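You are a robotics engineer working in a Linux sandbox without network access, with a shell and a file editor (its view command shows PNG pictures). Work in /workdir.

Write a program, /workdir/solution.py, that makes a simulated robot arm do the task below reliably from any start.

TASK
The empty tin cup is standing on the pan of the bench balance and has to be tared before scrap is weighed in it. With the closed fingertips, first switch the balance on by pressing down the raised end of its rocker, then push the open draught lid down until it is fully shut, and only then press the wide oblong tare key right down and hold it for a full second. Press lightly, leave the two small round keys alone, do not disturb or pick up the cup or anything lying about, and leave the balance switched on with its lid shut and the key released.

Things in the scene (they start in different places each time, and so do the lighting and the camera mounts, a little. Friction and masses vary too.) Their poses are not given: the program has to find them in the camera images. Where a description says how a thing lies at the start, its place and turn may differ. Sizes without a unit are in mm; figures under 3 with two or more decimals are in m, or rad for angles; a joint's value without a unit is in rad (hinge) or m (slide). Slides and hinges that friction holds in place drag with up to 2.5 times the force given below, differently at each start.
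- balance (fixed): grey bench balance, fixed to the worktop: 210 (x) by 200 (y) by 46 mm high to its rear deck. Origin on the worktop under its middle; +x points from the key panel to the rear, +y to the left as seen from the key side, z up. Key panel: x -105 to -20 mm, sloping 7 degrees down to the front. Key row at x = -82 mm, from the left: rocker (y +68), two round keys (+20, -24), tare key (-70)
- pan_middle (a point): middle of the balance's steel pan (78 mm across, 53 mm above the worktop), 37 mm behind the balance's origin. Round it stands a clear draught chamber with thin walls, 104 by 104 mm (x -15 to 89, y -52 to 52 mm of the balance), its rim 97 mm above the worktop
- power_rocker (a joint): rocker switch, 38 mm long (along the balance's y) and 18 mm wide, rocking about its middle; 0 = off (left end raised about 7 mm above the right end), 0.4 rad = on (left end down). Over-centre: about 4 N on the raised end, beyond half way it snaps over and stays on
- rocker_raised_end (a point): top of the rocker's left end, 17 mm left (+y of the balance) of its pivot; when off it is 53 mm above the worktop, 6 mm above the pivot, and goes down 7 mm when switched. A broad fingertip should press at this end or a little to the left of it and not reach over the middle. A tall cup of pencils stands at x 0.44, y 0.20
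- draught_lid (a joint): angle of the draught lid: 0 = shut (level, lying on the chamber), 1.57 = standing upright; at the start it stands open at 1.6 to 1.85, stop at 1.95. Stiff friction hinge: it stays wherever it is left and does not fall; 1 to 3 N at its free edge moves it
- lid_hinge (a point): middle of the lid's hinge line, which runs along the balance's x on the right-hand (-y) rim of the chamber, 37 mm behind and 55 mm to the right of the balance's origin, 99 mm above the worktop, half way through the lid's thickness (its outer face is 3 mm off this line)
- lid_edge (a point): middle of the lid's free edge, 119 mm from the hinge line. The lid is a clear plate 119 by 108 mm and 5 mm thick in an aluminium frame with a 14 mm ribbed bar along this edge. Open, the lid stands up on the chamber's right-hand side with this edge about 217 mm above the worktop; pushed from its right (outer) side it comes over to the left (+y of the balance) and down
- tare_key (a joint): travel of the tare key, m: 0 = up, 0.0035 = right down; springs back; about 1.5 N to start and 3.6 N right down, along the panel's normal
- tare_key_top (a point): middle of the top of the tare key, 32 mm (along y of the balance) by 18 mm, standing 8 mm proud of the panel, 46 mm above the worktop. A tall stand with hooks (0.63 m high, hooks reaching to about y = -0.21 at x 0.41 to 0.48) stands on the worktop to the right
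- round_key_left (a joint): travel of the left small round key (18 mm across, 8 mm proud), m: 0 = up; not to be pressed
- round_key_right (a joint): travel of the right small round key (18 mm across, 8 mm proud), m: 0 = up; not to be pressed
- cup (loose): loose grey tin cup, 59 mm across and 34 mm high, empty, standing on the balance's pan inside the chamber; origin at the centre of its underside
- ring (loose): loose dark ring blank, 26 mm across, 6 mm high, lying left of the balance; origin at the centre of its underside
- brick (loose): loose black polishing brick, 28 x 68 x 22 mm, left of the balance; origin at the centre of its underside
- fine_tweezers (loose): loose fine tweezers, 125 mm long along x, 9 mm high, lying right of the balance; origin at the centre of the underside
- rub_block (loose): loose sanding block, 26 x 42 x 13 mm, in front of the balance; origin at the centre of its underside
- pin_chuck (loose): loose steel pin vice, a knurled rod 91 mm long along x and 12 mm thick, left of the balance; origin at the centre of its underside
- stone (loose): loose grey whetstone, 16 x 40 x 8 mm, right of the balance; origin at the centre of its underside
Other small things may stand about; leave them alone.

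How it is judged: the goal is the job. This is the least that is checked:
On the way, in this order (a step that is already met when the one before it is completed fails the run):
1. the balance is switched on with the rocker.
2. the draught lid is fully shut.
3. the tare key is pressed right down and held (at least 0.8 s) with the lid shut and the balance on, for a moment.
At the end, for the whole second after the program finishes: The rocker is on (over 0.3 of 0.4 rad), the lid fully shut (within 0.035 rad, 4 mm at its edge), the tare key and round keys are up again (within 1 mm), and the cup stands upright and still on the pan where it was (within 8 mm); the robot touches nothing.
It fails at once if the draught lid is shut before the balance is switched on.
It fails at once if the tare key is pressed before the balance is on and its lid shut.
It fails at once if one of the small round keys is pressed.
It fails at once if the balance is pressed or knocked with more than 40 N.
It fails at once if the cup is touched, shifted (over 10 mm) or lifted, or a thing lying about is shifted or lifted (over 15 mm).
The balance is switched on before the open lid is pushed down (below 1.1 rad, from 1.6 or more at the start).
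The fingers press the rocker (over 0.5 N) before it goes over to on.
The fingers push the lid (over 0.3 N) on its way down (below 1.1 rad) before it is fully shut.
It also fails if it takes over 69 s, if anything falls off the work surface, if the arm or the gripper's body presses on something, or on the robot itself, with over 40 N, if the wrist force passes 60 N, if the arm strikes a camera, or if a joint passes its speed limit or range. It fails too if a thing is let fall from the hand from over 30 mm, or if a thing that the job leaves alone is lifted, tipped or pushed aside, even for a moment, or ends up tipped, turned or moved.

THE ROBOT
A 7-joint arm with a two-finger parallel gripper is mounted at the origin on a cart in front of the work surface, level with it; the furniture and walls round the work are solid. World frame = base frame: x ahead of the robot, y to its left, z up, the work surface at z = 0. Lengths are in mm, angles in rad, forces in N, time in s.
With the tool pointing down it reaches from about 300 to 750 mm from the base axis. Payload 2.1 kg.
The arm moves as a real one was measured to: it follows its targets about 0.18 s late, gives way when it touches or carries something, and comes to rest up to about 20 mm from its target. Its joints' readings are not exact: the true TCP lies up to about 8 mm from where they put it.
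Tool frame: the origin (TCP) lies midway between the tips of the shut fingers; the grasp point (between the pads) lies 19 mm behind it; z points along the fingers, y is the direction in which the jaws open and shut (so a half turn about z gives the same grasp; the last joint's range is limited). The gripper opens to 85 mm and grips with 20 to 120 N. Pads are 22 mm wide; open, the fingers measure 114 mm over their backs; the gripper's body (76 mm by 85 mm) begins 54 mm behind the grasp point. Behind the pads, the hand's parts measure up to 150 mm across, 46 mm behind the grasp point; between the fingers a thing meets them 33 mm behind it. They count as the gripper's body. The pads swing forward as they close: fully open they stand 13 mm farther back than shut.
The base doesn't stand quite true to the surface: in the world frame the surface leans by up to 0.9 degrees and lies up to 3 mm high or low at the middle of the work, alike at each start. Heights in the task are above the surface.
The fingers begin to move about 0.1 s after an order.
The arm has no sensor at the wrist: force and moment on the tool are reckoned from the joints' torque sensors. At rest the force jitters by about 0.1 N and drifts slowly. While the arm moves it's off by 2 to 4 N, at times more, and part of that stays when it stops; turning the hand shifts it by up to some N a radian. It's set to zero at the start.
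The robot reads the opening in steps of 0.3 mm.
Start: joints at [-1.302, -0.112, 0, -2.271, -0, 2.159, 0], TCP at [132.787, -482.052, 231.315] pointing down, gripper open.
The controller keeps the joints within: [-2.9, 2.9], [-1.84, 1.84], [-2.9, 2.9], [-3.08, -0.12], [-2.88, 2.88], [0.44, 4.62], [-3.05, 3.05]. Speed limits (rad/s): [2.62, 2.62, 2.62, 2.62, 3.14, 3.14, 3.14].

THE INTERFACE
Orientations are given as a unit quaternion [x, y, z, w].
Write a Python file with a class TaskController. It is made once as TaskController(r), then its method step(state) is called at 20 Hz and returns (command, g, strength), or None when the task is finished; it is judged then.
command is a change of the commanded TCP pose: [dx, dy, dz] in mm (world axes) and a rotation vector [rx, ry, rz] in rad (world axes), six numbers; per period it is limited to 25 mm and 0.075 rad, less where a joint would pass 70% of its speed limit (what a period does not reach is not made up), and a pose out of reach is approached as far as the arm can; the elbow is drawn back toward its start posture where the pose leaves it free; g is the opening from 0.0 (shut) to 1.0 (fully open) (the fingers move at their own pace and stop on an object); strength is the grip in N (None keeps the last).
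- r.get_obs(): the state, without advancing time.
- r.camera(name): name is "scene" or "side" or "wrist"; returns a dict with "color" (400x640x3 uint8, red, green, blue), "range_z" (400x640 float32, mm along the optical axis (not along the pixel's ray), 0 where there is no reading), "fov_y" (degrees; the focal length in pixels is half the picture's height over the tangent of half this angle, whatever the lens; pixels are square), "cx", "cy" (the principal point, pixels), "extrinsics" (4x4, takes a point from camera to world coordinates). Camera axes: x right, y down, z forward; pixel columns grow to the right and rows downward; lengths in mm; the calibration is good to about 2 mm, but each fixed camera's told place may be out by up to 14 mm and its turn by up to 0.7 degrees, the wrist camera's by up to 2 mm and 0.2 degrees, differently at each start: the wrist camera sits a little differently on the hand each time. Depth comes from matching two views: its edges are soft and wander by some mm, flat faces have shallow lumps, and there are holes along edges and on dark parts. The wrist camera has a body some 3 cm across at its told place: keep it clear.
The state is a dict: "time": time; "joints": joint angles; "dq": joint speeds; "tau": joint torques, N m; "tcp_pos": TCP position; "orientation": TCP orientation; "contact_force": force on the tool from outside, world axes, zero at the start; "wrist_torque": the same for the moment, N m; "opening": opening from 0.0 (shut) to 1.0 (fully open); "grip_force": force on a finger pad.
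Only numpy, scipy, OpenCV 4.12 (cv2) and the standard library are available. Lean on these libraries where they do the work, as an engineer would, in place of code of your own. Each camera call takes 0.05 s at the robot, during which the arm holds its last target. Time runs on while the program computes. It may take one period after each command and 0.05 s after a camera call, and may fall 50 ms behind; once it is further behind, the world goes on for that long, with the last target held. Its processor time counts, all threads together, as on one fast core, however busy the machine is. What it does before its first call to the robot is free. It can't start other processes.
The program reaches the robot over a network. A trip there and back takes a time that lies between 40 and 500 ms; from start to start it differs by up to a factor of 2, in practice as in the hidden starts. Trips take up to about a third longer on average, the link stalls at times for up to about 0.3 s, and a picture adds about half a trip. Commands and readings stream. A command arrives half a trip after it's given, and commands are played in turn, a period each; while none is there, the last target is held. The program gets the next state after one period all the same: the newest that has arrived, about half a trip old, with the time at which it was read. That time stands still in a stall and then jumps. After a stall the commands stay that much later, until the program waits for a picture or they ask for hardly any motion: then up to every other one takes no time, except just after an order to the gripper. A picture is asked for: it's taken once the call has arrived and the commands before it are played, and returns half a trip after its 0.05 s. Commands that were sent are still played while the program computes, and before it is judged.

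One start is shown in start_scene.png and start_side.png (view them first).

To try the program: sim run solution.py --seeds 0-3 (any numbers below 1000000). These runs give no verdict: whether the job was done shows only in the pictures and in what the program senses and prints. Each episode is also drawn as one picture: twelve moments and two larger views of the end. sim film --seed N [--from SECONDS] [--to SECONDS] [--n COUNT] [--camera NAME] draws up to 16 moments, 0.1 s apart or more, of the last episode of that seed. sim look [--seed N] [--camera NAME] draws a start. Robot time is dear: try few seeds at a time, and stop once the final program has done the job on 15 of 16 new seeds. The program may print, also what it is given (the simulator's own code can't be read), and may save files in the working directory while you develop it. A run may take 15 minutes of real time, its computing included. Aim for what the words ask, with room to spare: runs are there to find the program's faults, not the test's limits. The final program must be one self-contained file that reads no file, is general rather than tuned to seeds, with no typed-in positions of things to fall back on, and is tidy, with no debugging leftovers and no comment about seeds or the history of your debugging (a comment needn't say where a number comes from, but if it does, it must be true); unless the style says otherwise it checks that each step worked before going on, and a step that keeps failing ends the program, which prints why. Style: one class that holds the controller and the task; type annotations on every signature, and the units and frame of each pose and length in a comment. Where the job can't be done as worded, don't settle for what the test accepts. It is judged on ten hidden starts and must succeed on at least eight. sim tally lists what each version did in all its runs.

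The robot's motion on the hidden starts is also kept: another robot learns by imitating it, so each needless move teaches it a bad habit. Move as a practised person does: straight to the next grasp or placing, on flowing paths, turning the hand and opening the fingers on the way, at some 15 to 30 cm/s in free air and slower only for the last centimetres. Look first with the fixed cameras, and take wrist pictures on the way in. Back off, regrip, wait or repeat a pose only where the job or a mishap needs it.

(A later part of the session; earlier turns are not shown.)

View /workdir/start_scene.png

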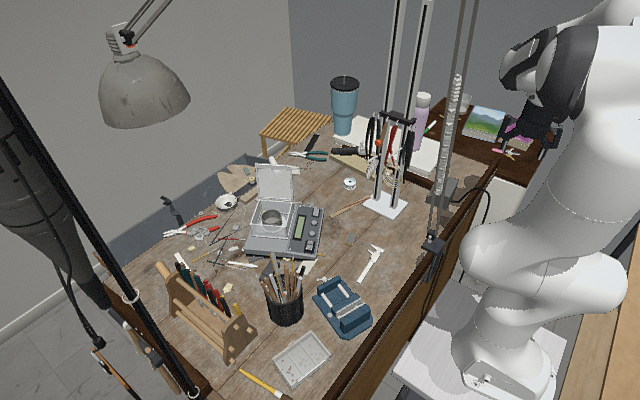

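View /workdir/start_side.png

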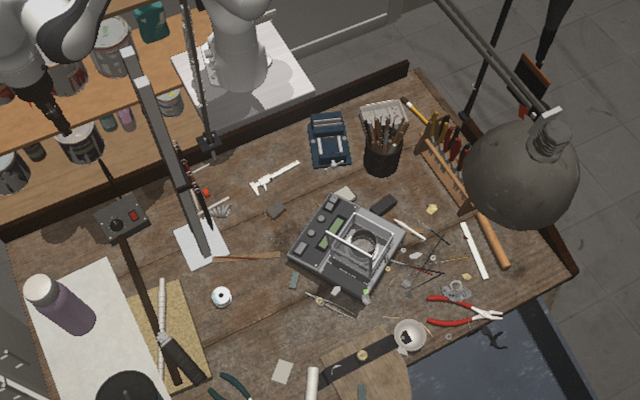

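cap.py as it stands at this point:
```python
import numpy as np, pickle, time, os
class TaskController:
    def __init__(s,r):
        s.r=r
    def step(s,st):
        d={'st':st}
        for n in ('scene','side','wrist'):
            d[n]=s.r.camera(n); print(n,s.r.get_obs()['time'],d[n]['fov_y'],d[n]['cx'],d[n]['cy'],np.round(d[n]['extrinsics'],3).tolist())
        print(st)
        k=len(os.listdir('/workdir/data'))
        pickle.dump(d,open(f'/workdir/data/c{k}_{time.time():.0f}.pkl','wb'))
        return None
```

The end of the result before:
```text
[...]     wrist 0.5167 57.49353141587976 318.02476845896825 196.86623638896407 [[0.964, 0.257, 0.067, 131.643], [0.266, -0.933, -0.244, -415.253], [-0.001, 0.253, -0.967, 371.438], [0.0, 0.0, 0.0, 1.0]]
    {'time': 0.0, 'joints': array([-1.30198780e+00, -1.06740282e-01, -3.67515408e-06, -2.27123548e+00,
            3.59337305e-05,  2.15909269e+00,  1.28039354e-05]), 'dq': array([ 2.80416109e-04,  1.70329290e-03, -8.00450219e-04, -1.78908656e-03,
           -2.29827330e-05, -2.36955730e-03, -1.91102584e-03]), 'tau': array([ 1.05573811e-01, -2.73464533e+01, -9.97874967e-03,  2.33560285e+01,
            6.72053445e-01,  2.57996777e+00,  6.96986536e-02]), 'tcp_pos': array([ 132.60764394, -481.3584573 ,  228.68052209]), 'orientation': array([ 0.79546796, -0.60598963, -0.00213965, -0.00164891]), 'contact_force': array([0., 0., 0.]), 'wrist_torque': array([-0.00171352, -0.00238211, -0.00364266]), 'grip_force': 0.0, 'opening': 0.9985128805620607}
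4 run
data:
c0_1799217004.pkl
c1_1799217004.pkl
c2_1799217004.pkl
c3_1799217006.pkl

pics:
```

```bash
cd /workdir; cat > viz.py <<'E'
import numpy as np, cv2, pickle, glob
def cloud(c):
    z=c['range_z'];h,w=z.shape;f=h/2/np.tan(np.radians(c['fov_y'])/2)
    v,u=np.mgrid[:h,:w]
    P=np.stack([(u-c['cx'])*z/f,(v-c['cy'])*z/f,z],-1)
    E=np.array(c['extrinsics']);return P@E[:3,:3].T+E[:3,3], z>0
def top(P,C,x0,x1,y0,y1,s,zmax=700,rad=1):
    W=int((y1-y0)*s);H=int((x1-x0)*s)
    a=np.zeros((H,W,3),np.uint8);b=a.copy()
    o=np.argsort(P[:,2]);P=P[o];C=C[o]
    r=((x1-P[:,0])*s).astype(int);c=((y1-P[:,1])*s).astype(int)
    m=(r>=rad)&(r<H-rad)&(c>=rad)&(c<W-rad)&(P[:,2]>-30)
    col=cv2.applyColorMap(np.clip(P[:,2]/zmax*255,0,255).astype(np.uint8)[:,None],cv2.COLORMAP_TURBO)[:,0]
    for i in np.nonzero(m)[0]:
        a[r[i]-rad:r[i]+rad+1,c[i]-rad:c[i]+rad+1]=C[i][::-1];b[r[i]-rad:r[i]+rad+1,c[i]-rad:c[i]+rad+1]=col[i]
    for x in range(int(np.ceil(x0/100))*100,x1,100):
        for im in(a,b):cv2.putText(im,str(x),(0,int((x1-x)*s)),0,.4,(255,255,255));cv2.line(im,(0,int((x1-x)*s)),(W,int((x1-x)*s)),(90,90,90))
    for y in range(int(np.ceil(y0/100))*100,y1,100):
        for im in(a,b):cv2.putText(im,str(y),(int((y1-y)*s),12),0,.4,(255,255,255));cv2.line(im,(int((y1-y)*s),0),(int((y1-y)*s),H),(90,90,90))
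    return a,b
E
cat > v1.py <<'E'
from viz import *
fs=sorted(glob.glob('data/c*.pkl'))
d=pickle.load(open(fs[0],'rb'))
Ps=[];Cs=[]
for n in('scene','side','wrist'):
    P,m=cloud(d[n]);Ps.append(P[m]);Cs.append(d[n]['color'][m])
a,b=top(np.vstack(Ps),np.vstack(Cs),-100,1000,-700,600,1,800)
cv2.imwrite('pics/top.png',b)
rows=[]
for f in fs:
    d=pickle.load(open(f,'rb'));row=[]
    for n in('scene','side'):
        P,m=cloud(d[n]);m&=P[...,2]<300
        a,b=top(P[m],d[n]['color'][m],380,780,-200,220,1,130)
        row+=[a,b]
    rows.append(np.hstack(row))
cv2.imwrite('pics/top2.png',np.vstack(rows))
d=pickle.load(open(fs[0],'rb'))
cv2.imwrite('pics/w.png',d['wrist']['color'][...,::-1])
E
python3 v1.py
```

View /workdir/pics/top.png

View /workdir/pics/top2.png

View /workdir/pics/w.png

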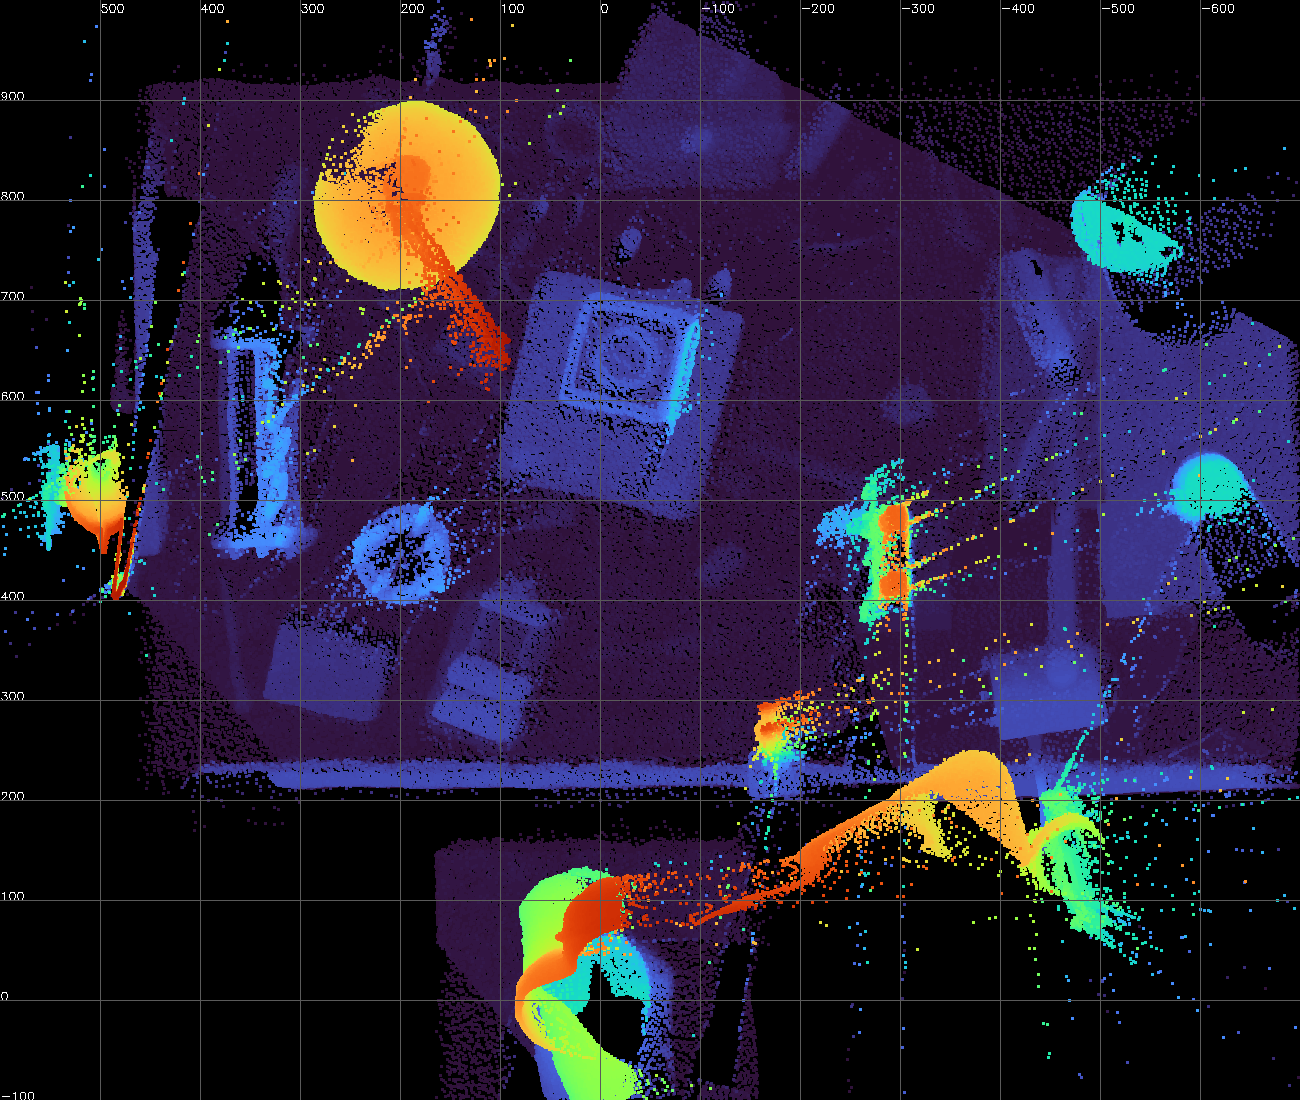

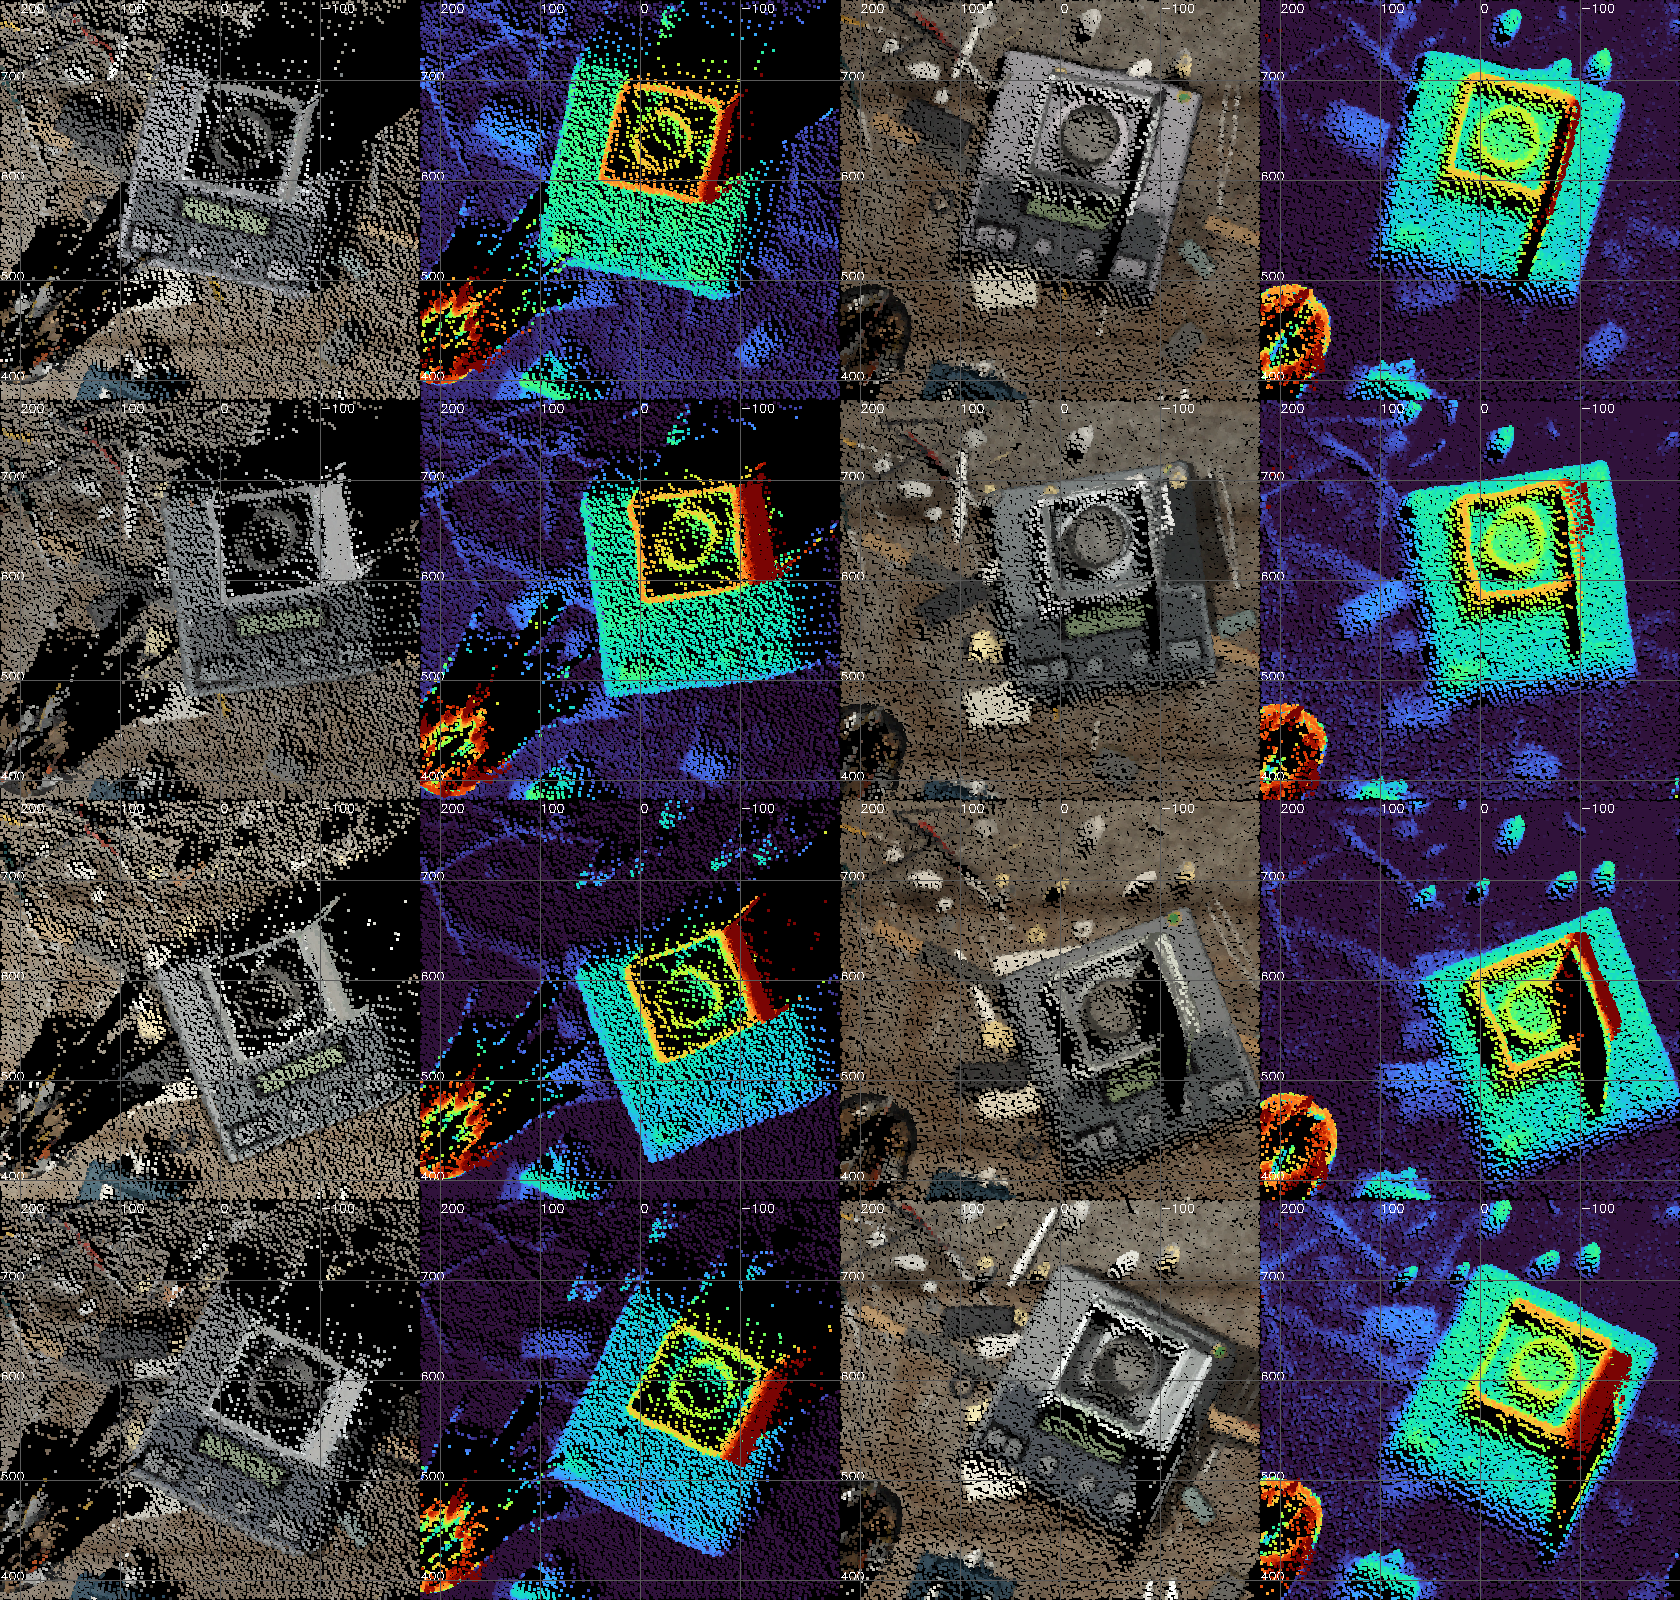

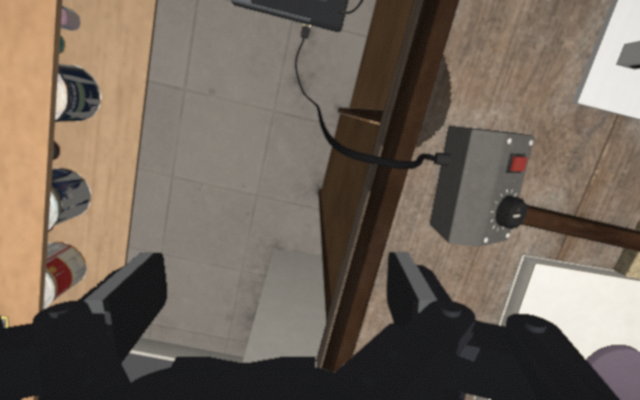

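```bash
cd /workdir; cat > v2.py <<'E'
from viz import *
fs=sorted(glob.glob('data/c*.pkl'))
Ps=[];Cs=[]
for f in fs[:4]:
  d=pickle.load(open(f,'rb'))
  for n in('scene','side','wrist'):
    P,m=cloud(d[n]);z=d[n]['range_z']
    k=np.ones((3,3),np.uint8);m&=(cv2.dilate(z,k)-cv2.erode(z,k))<40
    Ps.append(P[m]);Cs.append(d[n]['color'][m])
P=np.vstack(Ps);C=np.vstack(Cs)
m=(P[:,0]>-300)&(P[:,0]<950)&(P[:,1]>-750)&(P[:,1]<400)&(P[:,2]>-50);P=P[m];C=C[m]
def proj(a,b,dep,r0,r1):
    s=.7;W=int((r1-r0)*s);H=int(1250*s);im=np.full((H,W,3),255,np.uint8)
    o=np.argsort(dep);c=((a[o]-r0)*s).astype(int);r=((1200-b[o])*s).astype(int);k=(c>=0)&(c<W)&(r>=0)&(r<H)
    col=cv2.applyColorMap(((dep[o]-dep.min())/np.ptp(dep)*255).astype(np.uint8)[:,None],cv2.COLORMAP_TURBO)[:,0]
    im[r[k],c[k]]=col[k]
    for x in range(r0//100*100,r1,100):cv2.line(im,(int((x-r0)*s),0),(int((x-r0)*s),H),(180,)*3);cv2.putText(im,str(x),(int((x-r0)*s),12),0,.4,0)
    for z in range(0,1200,100):cv2.line(im,(0,int((1200-z)*s)),(W,int((1200-z)*s)),(180,)*3);cv2.putText(im,str(z),(0,int((1200-z)*s)),0,.4,0)
    return im
cv2.imwrite('pics/side.png',np.hstack([proj(P[:,0],P[:,2],P[:,1],-300,950),proj(P[:,1],P[:,2],P[:,0],-750,400)]))
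E
python3 v2.py; sim look --seed 1; sim look --seed 1 --camera foo; ls pics
```

View /workdir/pics/side.png

```text
picture: /workdir/pics/look_1.png
look_1.png
side.png
top.png
top2.png
w.png
refused: cameras: scene, side, wrist
```

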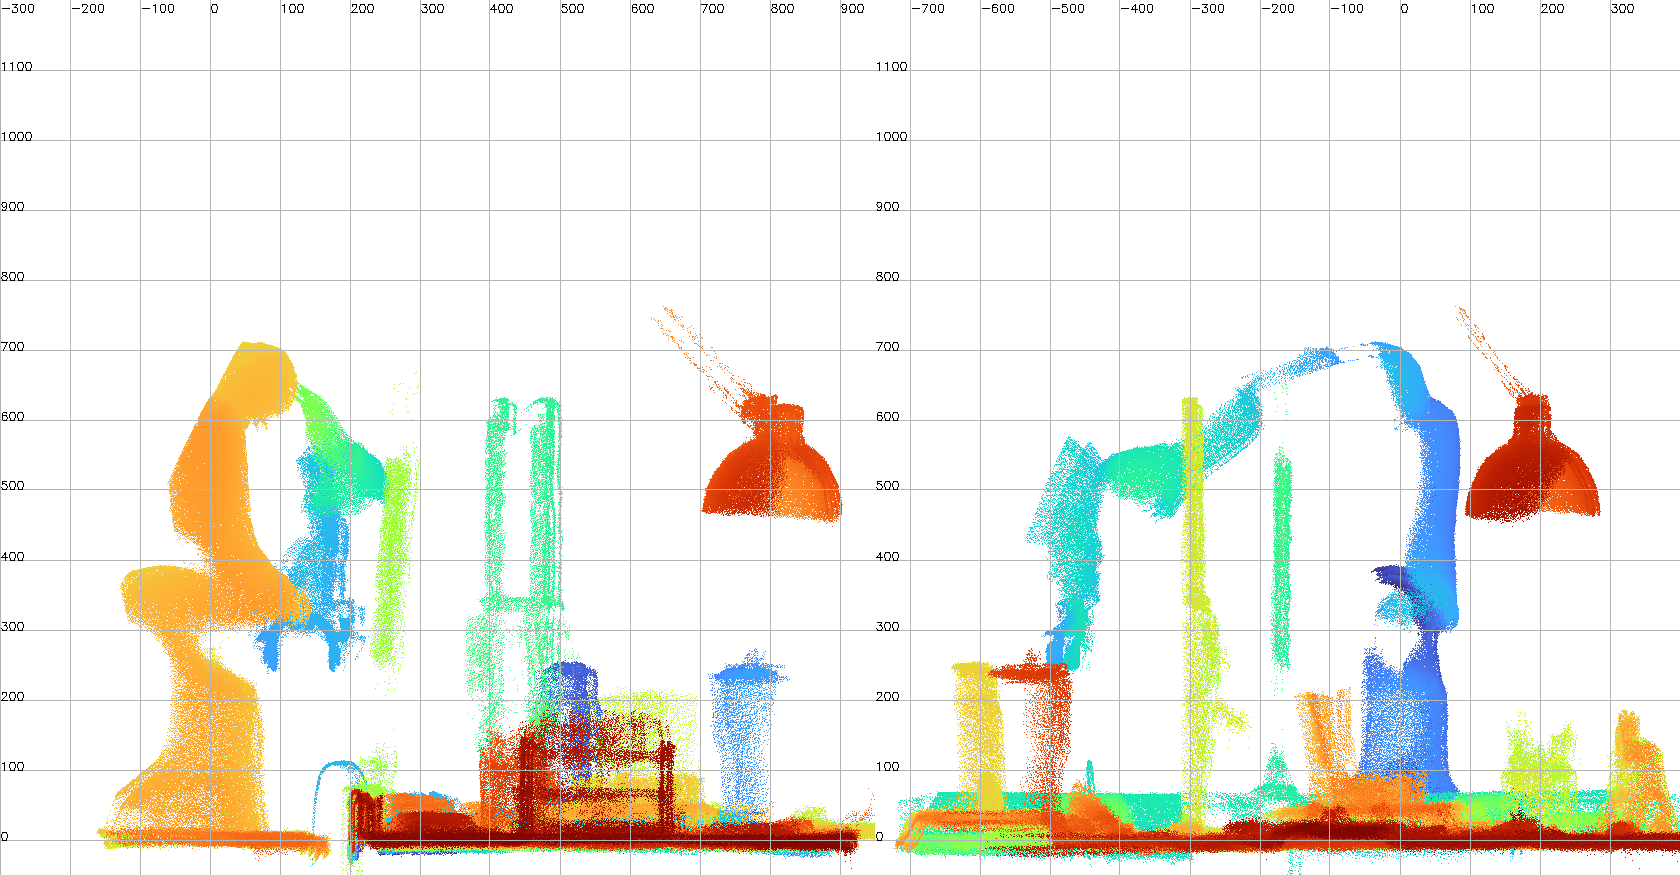

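```bash
cd /workdir; cat > kin.py <<'E'
import numpy as np
from scipy.spatial.transform import Rotation as Rot
DH=[(0,333,0),(0,0,-np.pi/2),(0,316,np.pi/2),(82.5,0,np.pi/2),(-82.5,384,-np.pi/2),(0,0,np.pi/2),(88,0,np.pi/2)]
TOOL=np.eye(4);TOOL[2,3]=107+163
def frames(q):
    T=np.eye(4);o=[]
    for (a,d,al),t in zip(DH,q):
        ca,sa,ct,st=np.cos(al),np.sin(al),np.cos(t),np.sin(t)
        T=T@np.array([[ct,-st,0,a],[st*ca,ct*ca,-sa,-d*sa],[st*sa,ct*sa,ca,d*ca],[0,0,0,1]]);o.append(T)
    o.append(T@TOOL);return o
def jac(F):
    p=F[-1][:3,3];return np.array([np.r_[np.cross(T[:3,2],p-T[:3,3])/1000,T[:3,2]] for T in F[:7]]).T
SPH={0:[(0,-80,0,58),(0,-30,0,60),(0,0,-120,60),(0,0,-170,60)],
1:[(0,0,30,58),(0,0,80,58),(0,-120,0,58),(0,-170,0,58)],
2:[(0,0,-60,55),(0,0,-100,60),(80,60,0,55),(80,20,0,55)],
3:[(0,0,20,55),(0,0,60,55),(-80,95,0,58),(-80,60,0,55)],
4:[(0,30,0,52),(0,82,0,50),(0,0,-220,56),(0,52,-180,42),(0,80,-140,30),(0,90,-100,30),(0,95,-50,32)],
5:[(0,0,9,52),(85,35,0,48),(85,0,0,48),(85,-15,0,48)],
6:[(0,0,70,47),(30,30,80,32),(50,50,85,26)],
7:[(0,0,-10,13),(0,0,-30,16),(0,30,-55,22),(0,-30,-55,22),(0,45,-75,22),(0,-45,-75,22),(0,0,-100,45),(0,0,-140,43),(-64,-16,-143,25)]}
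def spheres(q):
    F=frames(q);return np.array([np.r_[F[k][:3,:3]@s[:3]+F[k][:3,3],s[3],k] for k,v in SPH.items() for s in np.array(v,float)])
E
cat > v3.py <<'E'
from viz import *
from kin import *
fs=sorted(glob.glob('data/c*.pkl'))
d=pickle.load(open(fs[0],'rb'));st=d['st'];F=frames(st['joints'])
print(F[-1],st['tcp_pos'],Rot.from_quat(st['orientation']).as_matrix())
T=np.eye(4);T[:3,:3]=Rot.from_quat(st['orientation']).as_matrix();T[:3,3]=st['tcp_pos']
print(np.round(np.linalg.inv(T)@d['wrist']['extrinsics'],4))
Ps=[];Cs=[]
for f in fs[:4]:
  d=pickle.load(open(f,'rb'))
  for n in('scene','side','wrist'):
    P,m=cloud(d[n]);z=d[n]['range_z']
    k=np.ones((3,3),np.uint8);m&=(cv2.dilate(z,k)-cv2.erode(z,k))<40
    Ps.append(P[m]);Cs.append(d[n]['color'][m])
P=np.vstack(Ps);C=np.vstack(Cs)
P2=P+[0,0,400]
a,b=top(P2,C,-700,600,-700,600,.7,1200)
for s in spheres(st['joints']):cv2.circle(b,(int((600-s[1])*.7),int((600-s[0])*.7)),int(s[3]*.7),(255,255,255))
cv2.imwrite('pics/top.png',np.hstack([a,b]))
m=P[:,0]<-200;print(np.percentile(P[m,2],[50,90,99,100]))
for z in range(100,800,50):
    m=(abs(P[:,2]-z)<25)&(abs(P[:,0]-265)<60)&(abs(P[:,1]+170)<45)
    if m.sum():print(z,m.sum(),np.percentile(P[m,0],[2,50,98]).round(),np.percentile(P[m,1],[2,50,98]).round())
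for z in range(100,650,30):
    m=(abs(P[:,2]-z)<15)&(abs(P[:,0]-450)<110)&(abs(P[:,1]+270)<90)
    if m.sum():print('stand',z,m.sum(),np.percentile(P[m,0],[.5,50,99.5]).round(),np.percentile(P[m,1],[.5,50,99.5]).round())
E
python3 v3.py
```

View /workdir/pics/top.png

```text
[[ 2.65543979e-01 -9.64097723e-01 -1.40559241e-03  1.32622262e+02]
 [-9.64083611e-01 -2.65547697e-01  5.21652054e-03 -4.81412709e+02]
 [-5.40248740e-03 -3.01070154e-05 -9.99985406e-01  2.39080370e+02]
 [ 0.00000000e+00  0.00000000e+00  0.00000000e+00  1.00000000e+00]] [ 132.60764394 -481.3584573   228.68052209] [[ 2.65543979e-01 -9.64097723e-01 -1.40559241e-03]
 [-9.64083611e-01 -2.65547697e-01  5.21652054e-03]
 [-5.40248740e-03 -3.01070154e-05 -9.99985406e-01]]
[[ 1.00000e-04  9.66000e-01  2.58600e-01 -6.47588e+01]
 [-1.00000e+00 -1.00000e-04  6.00000e-04 -1.66281e+01]
 [ 6.00000e-04 -2.58600e-01  9.66000e-01 -1.42409e+02]
 [ 0.00000e+00  0.00000e+00  0.00000e+00  1.00000e+00]]
[-755.45776921 -355.75256961 -224.65908426   46.36792496]
100 797 [209. 235. 265.] [-195. -176. -154.]
150 29 [235. 244. 265.] [-184. -178. -167.]
200 10 [237. 254. 267.] [-179. -176. -167.]
250 311 [231. 250. 275.] [-182. -169. -159.]
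300 730 [233. 252. 276.] [-183. -172. -159.]
350 744 [238. 257. 278.] [-182. -170. -157.]
400 1032 [241. 260. 284.] [-180. -170. -159.]
450 1120 [246. 264. 288.] [-179. -169. -157.]
500 1250 [250. 268. 294.] [-179. -168. -156.]
550 384 [251. 269. 296.] [-179. -169. -156.]
600 8 [258. 271. 288.] [-177. -163. -161.]
650 20 [263. 284. 298.] [-178. -164. -160.]
stand 100 363 [391. 473. 503.] [-311. -290. -269.]
stand 130 523 [381. 459. 502.] [-312. -285. -256.]
stand 160 759 [384. 469. 502.] [-311. -281. -215.]
stand 190 917 [381. 470. 502.] [-311. -280. -224.]
stand 220 646 [368. 461. 503.] [-309. -284. -257.]
stand 250 798 [367. 457. 526.] [-309. -275. -244.]
stand 280 896 [366. 461. 513.] [-309. -276. -250.]
stand 310 776 [368. 460. 511.] [-310. -278. -259.]
stand 340 1350 [387. 464. 505.] [-309. -288. -271.]
stand 370 700 [394. 477. 502.] [-311. -294. -278.]
stand 400 726 [393. 477. 502.] [-312. -294. -278.]
stand 430 798 [394. 475. 503.] [-311. -294. -279.]
stand 460 755 [392. 476. 501.] [-309. -294. -280.]
stand 490 819 [394. 473. 503.] [-310. -294. -281.]
stand 520 899 [394. 471. 500.] [-311. -294. -281.]
stand 550 1045 [394. 473. 500.] [-311. -295. -281.]
stand 580 1261 [395. 465. 502.] [-311. -296. -281.]
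stand 610 1291 [398. 438. 501.] [-311. -297. -282.]
stand 640 492 [405. 472. 494.] [-311. -300. -290.]
```

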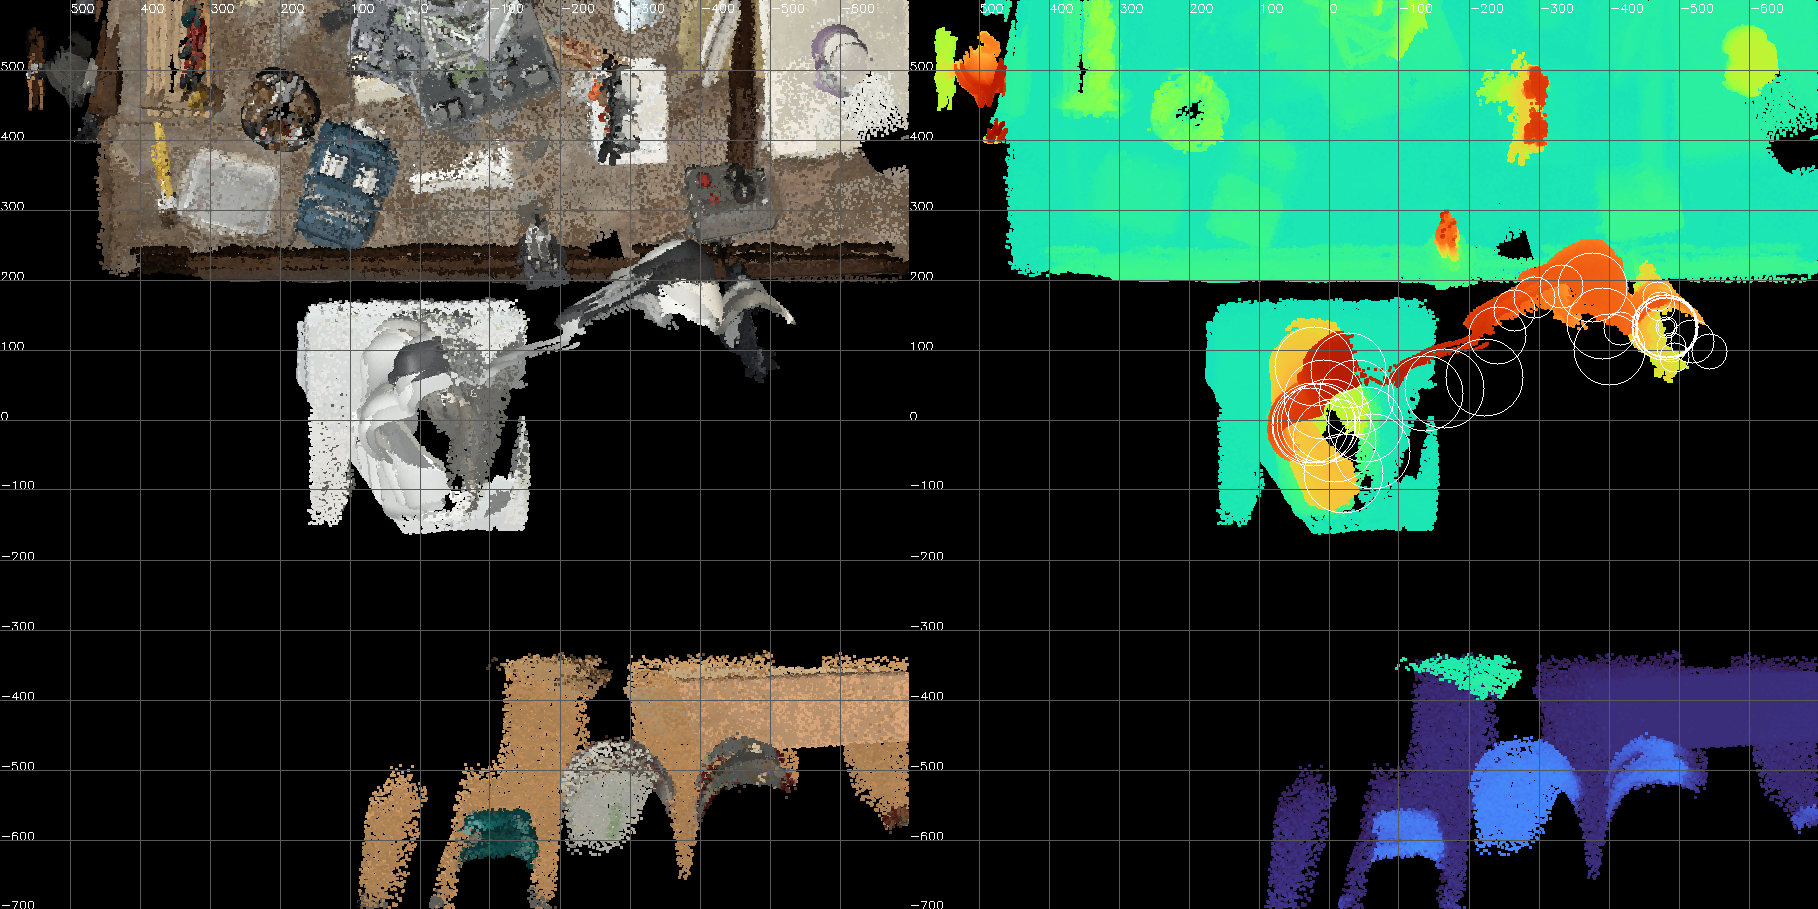

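```bash
cd /workdir; sed -i 's/107+163/107+173.4/' kin.py; cat > plan.py <<'E'
from kin import *
from scipy.interpolate import CubicSpline,BSpline
Q0=np.array([-1.302,-.112,0,-2.271,0,2.159,0])
def ik_step(q,p,R,kn):
    for it in range(3):
        F=frames(q);J=jac(F)
        e=np.r_[(p-F[-1][:3,3])/1000,Rot.from_matrix(R@F[-1][:3,:3].T).as_rotvec()]
        Jp=J.T@np.linalg.inv(J@J.T+1e-4*np.eye(6))
        q=q+Jp@e+((np.eye(7)-np.linalg.pinv(J)@J)@(Q0-q)*kn if it==0 else 0)
    return q
def seg(P,a,b):
    a=np.array(a,float);b=np.array(b,float);t=np.clip((P-a)@(b-a)/((b-a)@(b-a)),0,1);return np.linalg.norm(P-a-t[:,None]*(b-a),axis=1)
def box(P,lo,hi):return np.linalg.norm(np.maximum(np.maximum(np.array(lo)-P,P-hi),0),axis=1)
def clear(q):
    S=spheres(q);P=S[:,:3];r=S[:,3]
    pole=np.minimum(seg(P,(222,-173,70),(290,-165,1000)),seg(P,(250,-173,70),(318,-165,1000)))-13-r
    stand=np.minimum.reduce([box(P,(390,-312,0),(504,-278,635)),box(P,(365,-312,0),(526,-244,340)),box(P,(410,-312,0),(485,-208,200))])-r
    shelf=P[:,0]-r+335
    h=S[:,4]>=6;b=S[:,4]<=1
    self_=(np.linalg.norm(P[h][:,None]-P[b][None],axis=2)-r[h][:,None]-r[b][None]).min()
    lamp=(np.minimum(seg(P,(800,190,520),(800,190,480))-100,seg(P,(790,185,630),(310,-160,1040))-20)-r).min()
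    return np.array([pole.min(),stand.min(),shelf.min(),self_,lamp]),int(S[pole.argmin(),4])
def down(yaw):return Rot.from_euler('z',yaw).as_matrix()@np.diag([1,-1,-1.])
def bs(C,n=400):
    C=np.array(C,float);k=3;t=np.r_[[0]*k,np.linspace(0,1,len(C)-k+1),[1]*k]
    X=BSpline(t,C,k)(np.linspace(0,1,n));s=np.r_[0,np.cumsum(np.linalg.norm(np.diff(X[:,:3],axis=0),axis=1))]
    u=np.arange(0,s[-1],13);return np.stack([np.interp(u,s,x) for x in X.T],1)
if __name__=='__main__':
  np.set_printoptions(precision=2,suppress=True,linewidth=170)
  C=[(133,-481,229,-1.3),(120,-330,300,-1.2),(130,-170,360,-.9),(175,-50,370,-.4),(300,0,330,-.1),(450,30,240,0),(520,50,170,0)]
  for kn in(0,.02,.1):
    q=Q0.copy();X=bs(C);print(kn,len(X))
    for i,x in enumerate(X):
        qn=ik_step(q,x[:3],down(x[3]),kn);v=abs(qn-q).max()*20;q=qn
        if i%5==0:print(x,q,*clear(q),round(v,2))
E
python3 plan.py
```

```text
0 67
[ 133.  -481.   229.    -1.3] [-1.3  -0.11  0.   -2.28  0.    2.17 -0.  ] [ 97.38 160.84 199.88 353.99 369.  ] 4 0.13
[ 128.6  -422.15  256.24   -1.26] [-1.29 -0.32  0.01 -2.42  0.    2.1  -0.02] [ 69.75 158.28 200.21 299.74 378.97] 4 0.83
[ 125.81 -362.81  282.61   -1.2 ] [-1.26 -0.53  0.02 -2.53  0.01  2.   -0.05] [ 48.65 165.8  198.3  249.28 383.32] 4 0.85
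[ 125.35 -302.83  307.63   -1.12] [-1.22 -0.74  0.04 -2.61  0.03  1.87 -0.08] [ 29.25 181.66 175.16 204.38 379.88] 4 0.84
[ 128.42 -242.03  330.38   -1.01] [-1.16 -0.94  0.06 -2.66  0.05  1.72 -0.12] [ 41.09 188.47 147.88 167.53 353.48] 4 0.77
[ 136.67 -180.43  349.26   -0.87] [-1.07 -1.11  0.09 -2.68  0.08  1.57 -0.16] [ 44.01 208.74 116.8  141.38 336.87] 7 0.63
[ 152.87 -118.86  361.72   -0.67] [-0.95 -1.24  0.15 -2.68  0.14  1.45 -0.21] [ 51.96 219.71  85.33 116.24 311.6 ] 7 0.53
[186.26 -63.79 362.02  -0.44] [-0.81 -1.26  0.25 -2.67  0.24  1.42 -0.26] [ 22.13 206.79  65.77 107.99 290.07] 6 0.5
[238.13 -28.01 348.08  -0.26] [-0.73 -1.16  0.37 -2.65  0.34  1.52 -0.29] [ 41.37 195.83  75.96 127.39 267.72] 6 0.53
[294.93  -7.02 324.67  -0.16] [-0.71 -1.    0.5  -2.61  0.41  1.66 -0.31] [ 78.81 193.77 110.83 147.32 248.1 ] 6 0.69
[351.23   8.06 295.95  -0.09] [-0.74 -0.82  0.62 -2.56  0.45  1.82 -0.31] [118.28 188.26 141.87 176.61 232.95] 7 0.77
[405.68  21.06 262.95  -0.04] [-0.8  -0.61  0.77 -2.48  0.45  1.97 -0.28] [147.12 198.1  177.28 211.52 223.29] 5 0.83
[457.38  33.48 225.59  -0.01] [-0.91 -0.39  0.94 -2.4   0.37  2.13 -0.2 ] [164.7  198.73 213.7  249.2  220.1 ] 5 0.96
[505.65  45.99 183.94  -0.  ] [-1.09 -0.07  1.18 -2.3   0.08  2.28  0.03] [137.99 196.12 206.   288.57 182.42] 4 1.91
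0.02 67
[ 133.  -481.   229.    -1.3] [-1.3  -0.11  0.   -2.28  0.    2.17 -0.  ] [ 97.38 160.84 199.88 353.99 369.  ] 4 0.13
[ 128.6  -422.15  256.24   -1.26] [-1.29 -0.32  0.01 -2.42  0.    2.1  -0.02] [ 69.76 158.28 200.21 299.75 378.97] 4 0.83
[ 125.81 -362.81  282.61   -1.2 ] [-1.26 -0.53  0.02 -2.53  0.01  2.   -0.05] [ 48.66 165.82 198.26 249.29 383.34] 4 0.85
[ 125.35 -302.83  307.63   -1.12] [-1.22 -0.74  0.04 -2.61  0.02  1.87 -0.08] [ 29.31 181.66 174.97 204.41 379.93] 4 0.84
[ 128.42 -242.03  330.38   -1.01] [-1.16 -0.94  0.06 -2.66  0.05  1.72 -0.12] [ 41.28 188.47 147.33 167.59 353.58] 4 0.77
[ 136.67 -180.43  349.26   -0.87] [-1.07 -1.11  0.09 -2.68  0.08  1.57 -0.16] [ 44.01 208.74 115.61 141.49 336.87] 7 0.63
[ 152.87 -118.86  361.72   -0.67] [-0.94 -1.23  0.15 -2.68  0.14  1.45 -0.2 ] [ 51.96 219.71  83.15 116.96 311.61] 7 0.56
[186.26 -63.79 362.02  -0.44] [-0.79 -1.25  0.24 -2.67  0.23  1.43 -0.24] [ 22.13 206.79  62.3  109.37 290.09] 6 0.55
[238.13 -28.01 348.08  -0.26] [-0.69 -1.15  0.35 -2.65  0.32  1.53 -0.26] [ 41.37 195.83  71.36 129.23 267.74] 6 0.57
[294.93  -7.02 324.67  -0.16] [-0.65 -0.98  0.46 -2.61  0.38  1.68 -0.27] [ 78.81 193.77 106.06 150.75 248.13] 6 0.75
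[351.23   8.06 295.95  -0.09] [-0.65 -0.78  0.56 -2.56  0.4   1.85 -0.26] [118.28 188.26 137.3  181.91 232.99] 7 0.83
[405.68  21.06 262.95  -0.04] [-0.68 -0.56  0.67 -2.49  0.37  2.01 -0.22] [141.28 198.1  174.56 218.71 223.33] 5 0.89
[457.38  33.48 225.59  -0.01] [-0.74 -0.32  0.78 -2.4   0.27  2.15 -0.12] [158.36 198.73 220.15 258.44 220.15] 5 1.0
[505.65  45.99 183.94  -0.  ] [-0.8  -0.04  0.89 -2.3   0.04  2.28  0.06] [130.41 196.12 219.62 301.39 182.46] 4 1.23
0.1 67
[ 133.  -481.   229.    -1.3] [-1.3  -0.11  0.   -2.28  0.    2.17 -0.  ] [ 97.38 160.84 199.88 353.99 369.  ] 4 0.13
[ 128.6  -422.15  256.24   -1.26] [-1.29 -0.32  0.01 -2.42  0.    2.1  -0.02] [ 69.76 158.29 200.21 299.75 378.98] 4 0.83
[ 125.81 -362.81  282.61   -1.2 ] [-1.26 -0.53  0.02 -2.53  0.01  2.   -0.05] [ 48.72 165.86 198.11 249.31 383.4 ] 4 0.85
[ 125.35 -302.83  307.63   -1.12] [-1.22 -0.74  0.03 -2.61  0.02  1.87 -0.08] [ 29.46 181.66 174.4  204.49 380.07] 4 0.84
[ 128.42 -242.03  330.38   -1.01] [-1.15 -0.94  0.05 -2.66  0.04  1.72 -0.12] [ 41.76 188.47 145.94 167.75 353.85] 4 0.77
[ 136.67 -180.43  349.26   -0.87] [-1.05 -1.11  0.08 -2.68  0.07  1.57 -0.15] [ 44.01 208.74 112.9  141.73 336.89] 7 0.63
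[ 152.87 -118.86  361.72   -0.67] [-0.92 -1.23  0.13 -2.68  0.13  1.45 -0.19] [ 51.96 219.71  78.52 118.53 311.63] 7 0.61
[186.26 -63.79 362.02  -0.44] [-0.75 -1.25  0.22 -2.67  0.21  1.43 -0.21] [ 22.13 206.79  55.4  112.26 290.12] 6 0.65
[238.13 -28.01 348.08  -0.26] [-0.62 -1.13  0.31 -2.65  0.28  1.55 -0.21] [ 41.37 195.83  63.32 132.95 267.78] 6 0.63
[294.93  -7.02 324.67  -0.16] [-0.55 -0.94  0.39 -2.62  0.32  1.71 -0.2 ] [ 78.81 193.77  99.52 157.02 248.17] 6 0.8
[351.23   8.06 295.95  -0.09] [-0.52 -0.73  0.46 -2.57  0.32  1.88 -0.18] [118.28 188.26 132.29 190.32 233.03] 7 0.86
[405.68  21.06 262.95  -0.04] [-0.54 -0.51  0.54 -2.5   0.28  2.03 -0.14] [134.94 198.1  172.62 228.49 223.38] 5 0.89
[457.38  33.48 225.59  -0.01] [-0.58 -0.28  0.63 -2.41  0.2   2.17 -0.07] [153.8  198.73 220.34 269.04 220.18] 5 0.93
[505.65  45.99 183.94  -0.  ] [-0.62 -0.03  0.7  -2.3   0.03  2.28  0.07] [127.97 196.12 230.82 312.55 182.47] 4 1.03
```

```bash
cd /workdir; cat > coarse.py <<'E'
from viz import *
import time
def model_h(x,y):
    h=np.where(x>-20,46,46+(x+20)*np.tan(np.radians(7)))
    return np.where((abs(x)<105)&(abs(y)<100),h,0)
def level(P):
    m=abs(P[:,2])<25
    for tol in(10,5,3):
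        Q=P[m][::5];c=np.linalg.lstsq(np.c_[Q[:,:2],np.ones(len(Q))],Q[:,2],rcond=None)[0]
        h=P[:,2]-P[:,:2]@c[:2]-c[2];m=abs(h)<tol
    return h,c
def coarse(cams):
    G=4.;x0,y0,n=320,-280,130
    acc=np.zeros((3,n,n),np.float32);pts=[]
    for c in cams:
        P,m=cloud(c);P=P[m];P=P[(P[:,0]>x0)&(P[:,0]<x0+n*G)&(P[:,1]>y0)&(P[:,1]<y0+n*G)]
        h,pl=level(P);P[:,2]=h;pts.append(P)
        i=((P[:,0]-x0)/G).astype(int);j=((P[:,1]-y0)/G).astype(int)
        for k,(a,b) in enumerate(((-10,12),(30,54),(85,105))):
            m=(h>a)&(h<b);acc[k,i[m],j[m]]=1
    img=cv2.merge([acc[1]-acc[0],acc[2]]);g=(np.arange(77)-38)*G;X,Y=np.meshgrid(g,g,indexing='ij');best=(-1e9,)
    for yaw in np.arange(-.8,.81,.04):
        x=X*np.cos(yaw)+Y*np.sin(yaw);y=-X*np.sin(yaw)+Y*np.cos(yaw)
        d=np.maximum(abs(x)-105,abs(y)-100);r=np.maximum(abs(x-37),abs(y))-52
        t=cv2.merge([np.float32(np.where(d<0,1,np.where(d<16,-1,0))*(r>0)),np.float32(abs(r)<5)*2])
        s=cv2.matchTemplate(img,t,cv2.TM_CCORR);_,v,_,(j,i)=cv2.minMaxLoc(s);v/=abs(t).sum()
        if v>best[0]:best=(v,x0+(i+38.5)*G,y0+(j+38.5)*G,yaw)
    _,x,y,yaw=best;c,s=np.cos(yaw),np.sin(yaw);ang=[]
    for P in pts:
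        bx=(P[:,0]-x)*c+(P[:,1]-y)*s;by=-(P[:,0]-x)*s+(P[:,1]-y)*c
        a=np.arctan2(P[:,2]-99,by+55);r=np.hypot(P[:,2]-99,by+55)
        m=(abs(bx-37)<50)&(r>70)&(r<130)&(a>1.3)&(a<2.1);ang.append((m.sum(),np.median(a[m]).round(3)))
    return best,pl,ang
if __name__=='__main__':
  for f in sorted(glob.glob('data/c*.pkl')):
    d=pickle.load(open(f,'rb'))
    for cams in(['scene'],['side'],['scene','side']):
        t=time.process_time();r=coarse([d[n] for n in cams]);print(cams,np.round(r[0],2),r[1].round(3),r[2],round(time.process_time()-t,2))
E
python3 coarse.py
cat > probe.py <<'E'
import numpy as np, cv2, pickle, time, sys
sys.path.insert(0,'/workdir')
E
python3 - <<'E'
s=open('/workdir/viz.py').read().split('def top')[0]+open('/workdir/coarse.py').read().split("if __name__")[0].replace('from viz import *','')+open('/workdir/kin.py').read()+open('/workdir/plan.py').read().split("if __name__")[0].replace('from kin import *','')
s+='''
class TaskController:
    def __init__(s,r):
        s.r=r;s.g=s.run();s.log=[];s.pics=[];s.p=np.array([132.787,-482.052,231.315]);s.R=down(-1.302)
    def step(s,st):
        s.st=st
        try:
            if clear(st['joints'])[0][:3].min()<8: print('GUARD',clear(st['joints']));raise StopIteration
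            p,R=next(s.g)
        except StopIteration:
            pickle.dump((s.log,s.pics,s.b),open(f'/workdir/data/p_{s.b[1]:.0f}_{s.b[2]:.0f}.pkl','wb'));return None
        c=np.r_[p-s.p,Rot.from_matrix(R@s.R.T).as_rotvec()];s.p=p.copy();s.R=R;s.log.append((st,s.p,R))
        return c,0.,20
    def go(s,C,v=250):
        X=bs(C);L=len(X)-1;T=L*13/v+.5;n=int(T*20)
        t=(np.arange(n)+.5)/20;w=np.minimum(1,np.minimum(t,n/20-t)/.5);u=np.cumsum(w);u*=L/u[-1]
        for k in u:
            x=np.array([np.interp(k,np.arange(L+1),c) for c in X.T]);yield x[:3],down(x[3])
    def line(s,p,T):
        a=s.p.copy();n=int(T*20)
        for i in range(1,n+1):u=i/n;yield a+(p-a)*u*u*(3-2*u),s.R
    def hold(s,T):
        for i in range(int(T*20)):yield s.p,s.R
    def pic(s):
        c=s.r.camera('wrist');s.pics.append((len(s.log),c,s.r.get_obs()))
    def run(s):
        cams=[s.r.camera('scene'),s.r.camera('side')];s.pics.append(cams)
        s.b,pl,ang=coarse(cams);print(s.b,ang);_,x,y,yaw=s.b
        B=lambda *p:Rot.from_euler('z',yaw).apply(p)+[x,y,0]
        C=[(*s.p,-1.302),(100,-330,300,-1.2),(105,-170,370,-.9),(150,-20,380,-.4),(300,30,330,yaw*.5),(*B(-130,60,240),yaw),(*B(-90,60,170),yaw)]
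        yield from s.go(C);s.pic();yield from s.hold(1);s.pic()
        yield from s.line(B(-82,86,110),.8);yield from s.hold(.8);s.pic()
        yield from s.line(B(-82,86,90),.8);yield from s.hold(.5)
        yield from s.line(B(-90,0,200),1);yield from s.hold(.5);s.pic()
        yield from s.line(B(-82,-60,260),1);yield from s.hold(.5);s.pic()
'''
open('/workdir/probe.py','w').write(s)
E
sim run probe.py --seeds 0
```

```text
['scene'] [ 5.30e-01  6.06e+02 -1.40e+01 -2.40e-01] [ 3.000e-03 -2.000e-03  3.364e+00] [(np.int64(288), np.float64(1.628))] 0.17
['side'] [ 6.40e-01  6.06e+02 -2.20e+01 -2.40e-01] [-0.002 -0.007 -1.632] [(np.int64(87), np.float64(1.621))] 0.15
['scene', 'side'] [ 7.70e-01  6.06e+02 -1.80e+01 -2.40e-01] [-0.002 -0.007 -1.632] [(np.int64(290), np.float64(1.585)), (np.int64(87), np.float64(1.664))] 0.16
['scene'] [ 5.40e-01  6.02e+02 -5.40e+01  1.20e-01] [-0.009  0.011  6.961] [(np.int64(432), np.float64(1.788))] 0.13
['side'] [ 6.60e-01  5.98e+02 -4.20e+01  1.60e-01] [-0.013  0.011  6.612] [(np.int64(40), np.float64(1.829))] 0.13
['scene', 'side'] [ 7.50e-01  5.98e+02 -4.60e+01  1.20e-01] [-0.013  0.011  6.612] [(np.int64(447), np.float64(1.878)), (np.int64(36), np.float64(1.756))] 0.16
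['scene'] [ 5.3e-01  5.5e+02 -6.6e+01  3.6e-01] [-2.000e-03  1.100e-02 -3.761e+00] [(np.int64(471), np.float64(1.668))] 0.12
['side'] [ 6.20e-01  5.42e+02 -7.40e+01  3.60e-01] [-1.100e-02  2.000e-03  4.362e+00] [(np.int64(283), np.float64(1.672))] 0.13
['scene', 'side'] [ 7.70e-01  5.42e+02 -7.00e+01  3.60e-01] [-1.100e-02  2.000e-03  4.362e+00] [(np.int64(430), np.float64(1.659)), (np.int64(288), np.float64(1.713))] 0.16
['scene'] [ 5.60e-01  5.58e+02 -4.20e+01 -4.80e-01] [-3.000e-03  1.400e-02 -6.695e+00] [(np.int64(265), np.float64(1.739))] 0.12
['side'] [ 5.80e-01  5.78e+02 -4.20e+01 -4.40e-01] [ 0.004  0.014 -2.734] [(np.int64(297), np.float64(1.774))] 0.13
['scene', 'side'] [ 6.60e-01  5.74e+02 -4.60e+01 -4.80e-01] [ 0.004  0.014 -2.734] [(np.int64(219), np.float64(1.783)), (np.int64(278), np.float64(1.7))] 0.15
seed 0: ran (13.72 s, 0.07 s of it while the program computed)
  peaks (forces smoothed over 0.04 s; joint_speed as a share of its limit): {'wrist_N': 1.09, 'joint_speed': 0.36}
  printed:
    (np.float32(0.7486567), 598.0, -46.0, np.float64(0.12000000000000077)) [(np.int64(447), np.float64(1.878)), (np.int64(36), np.float64(1.756))]
seed 0 drawn, picture: /workdir/pics/film_5_0.png
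1 run
```

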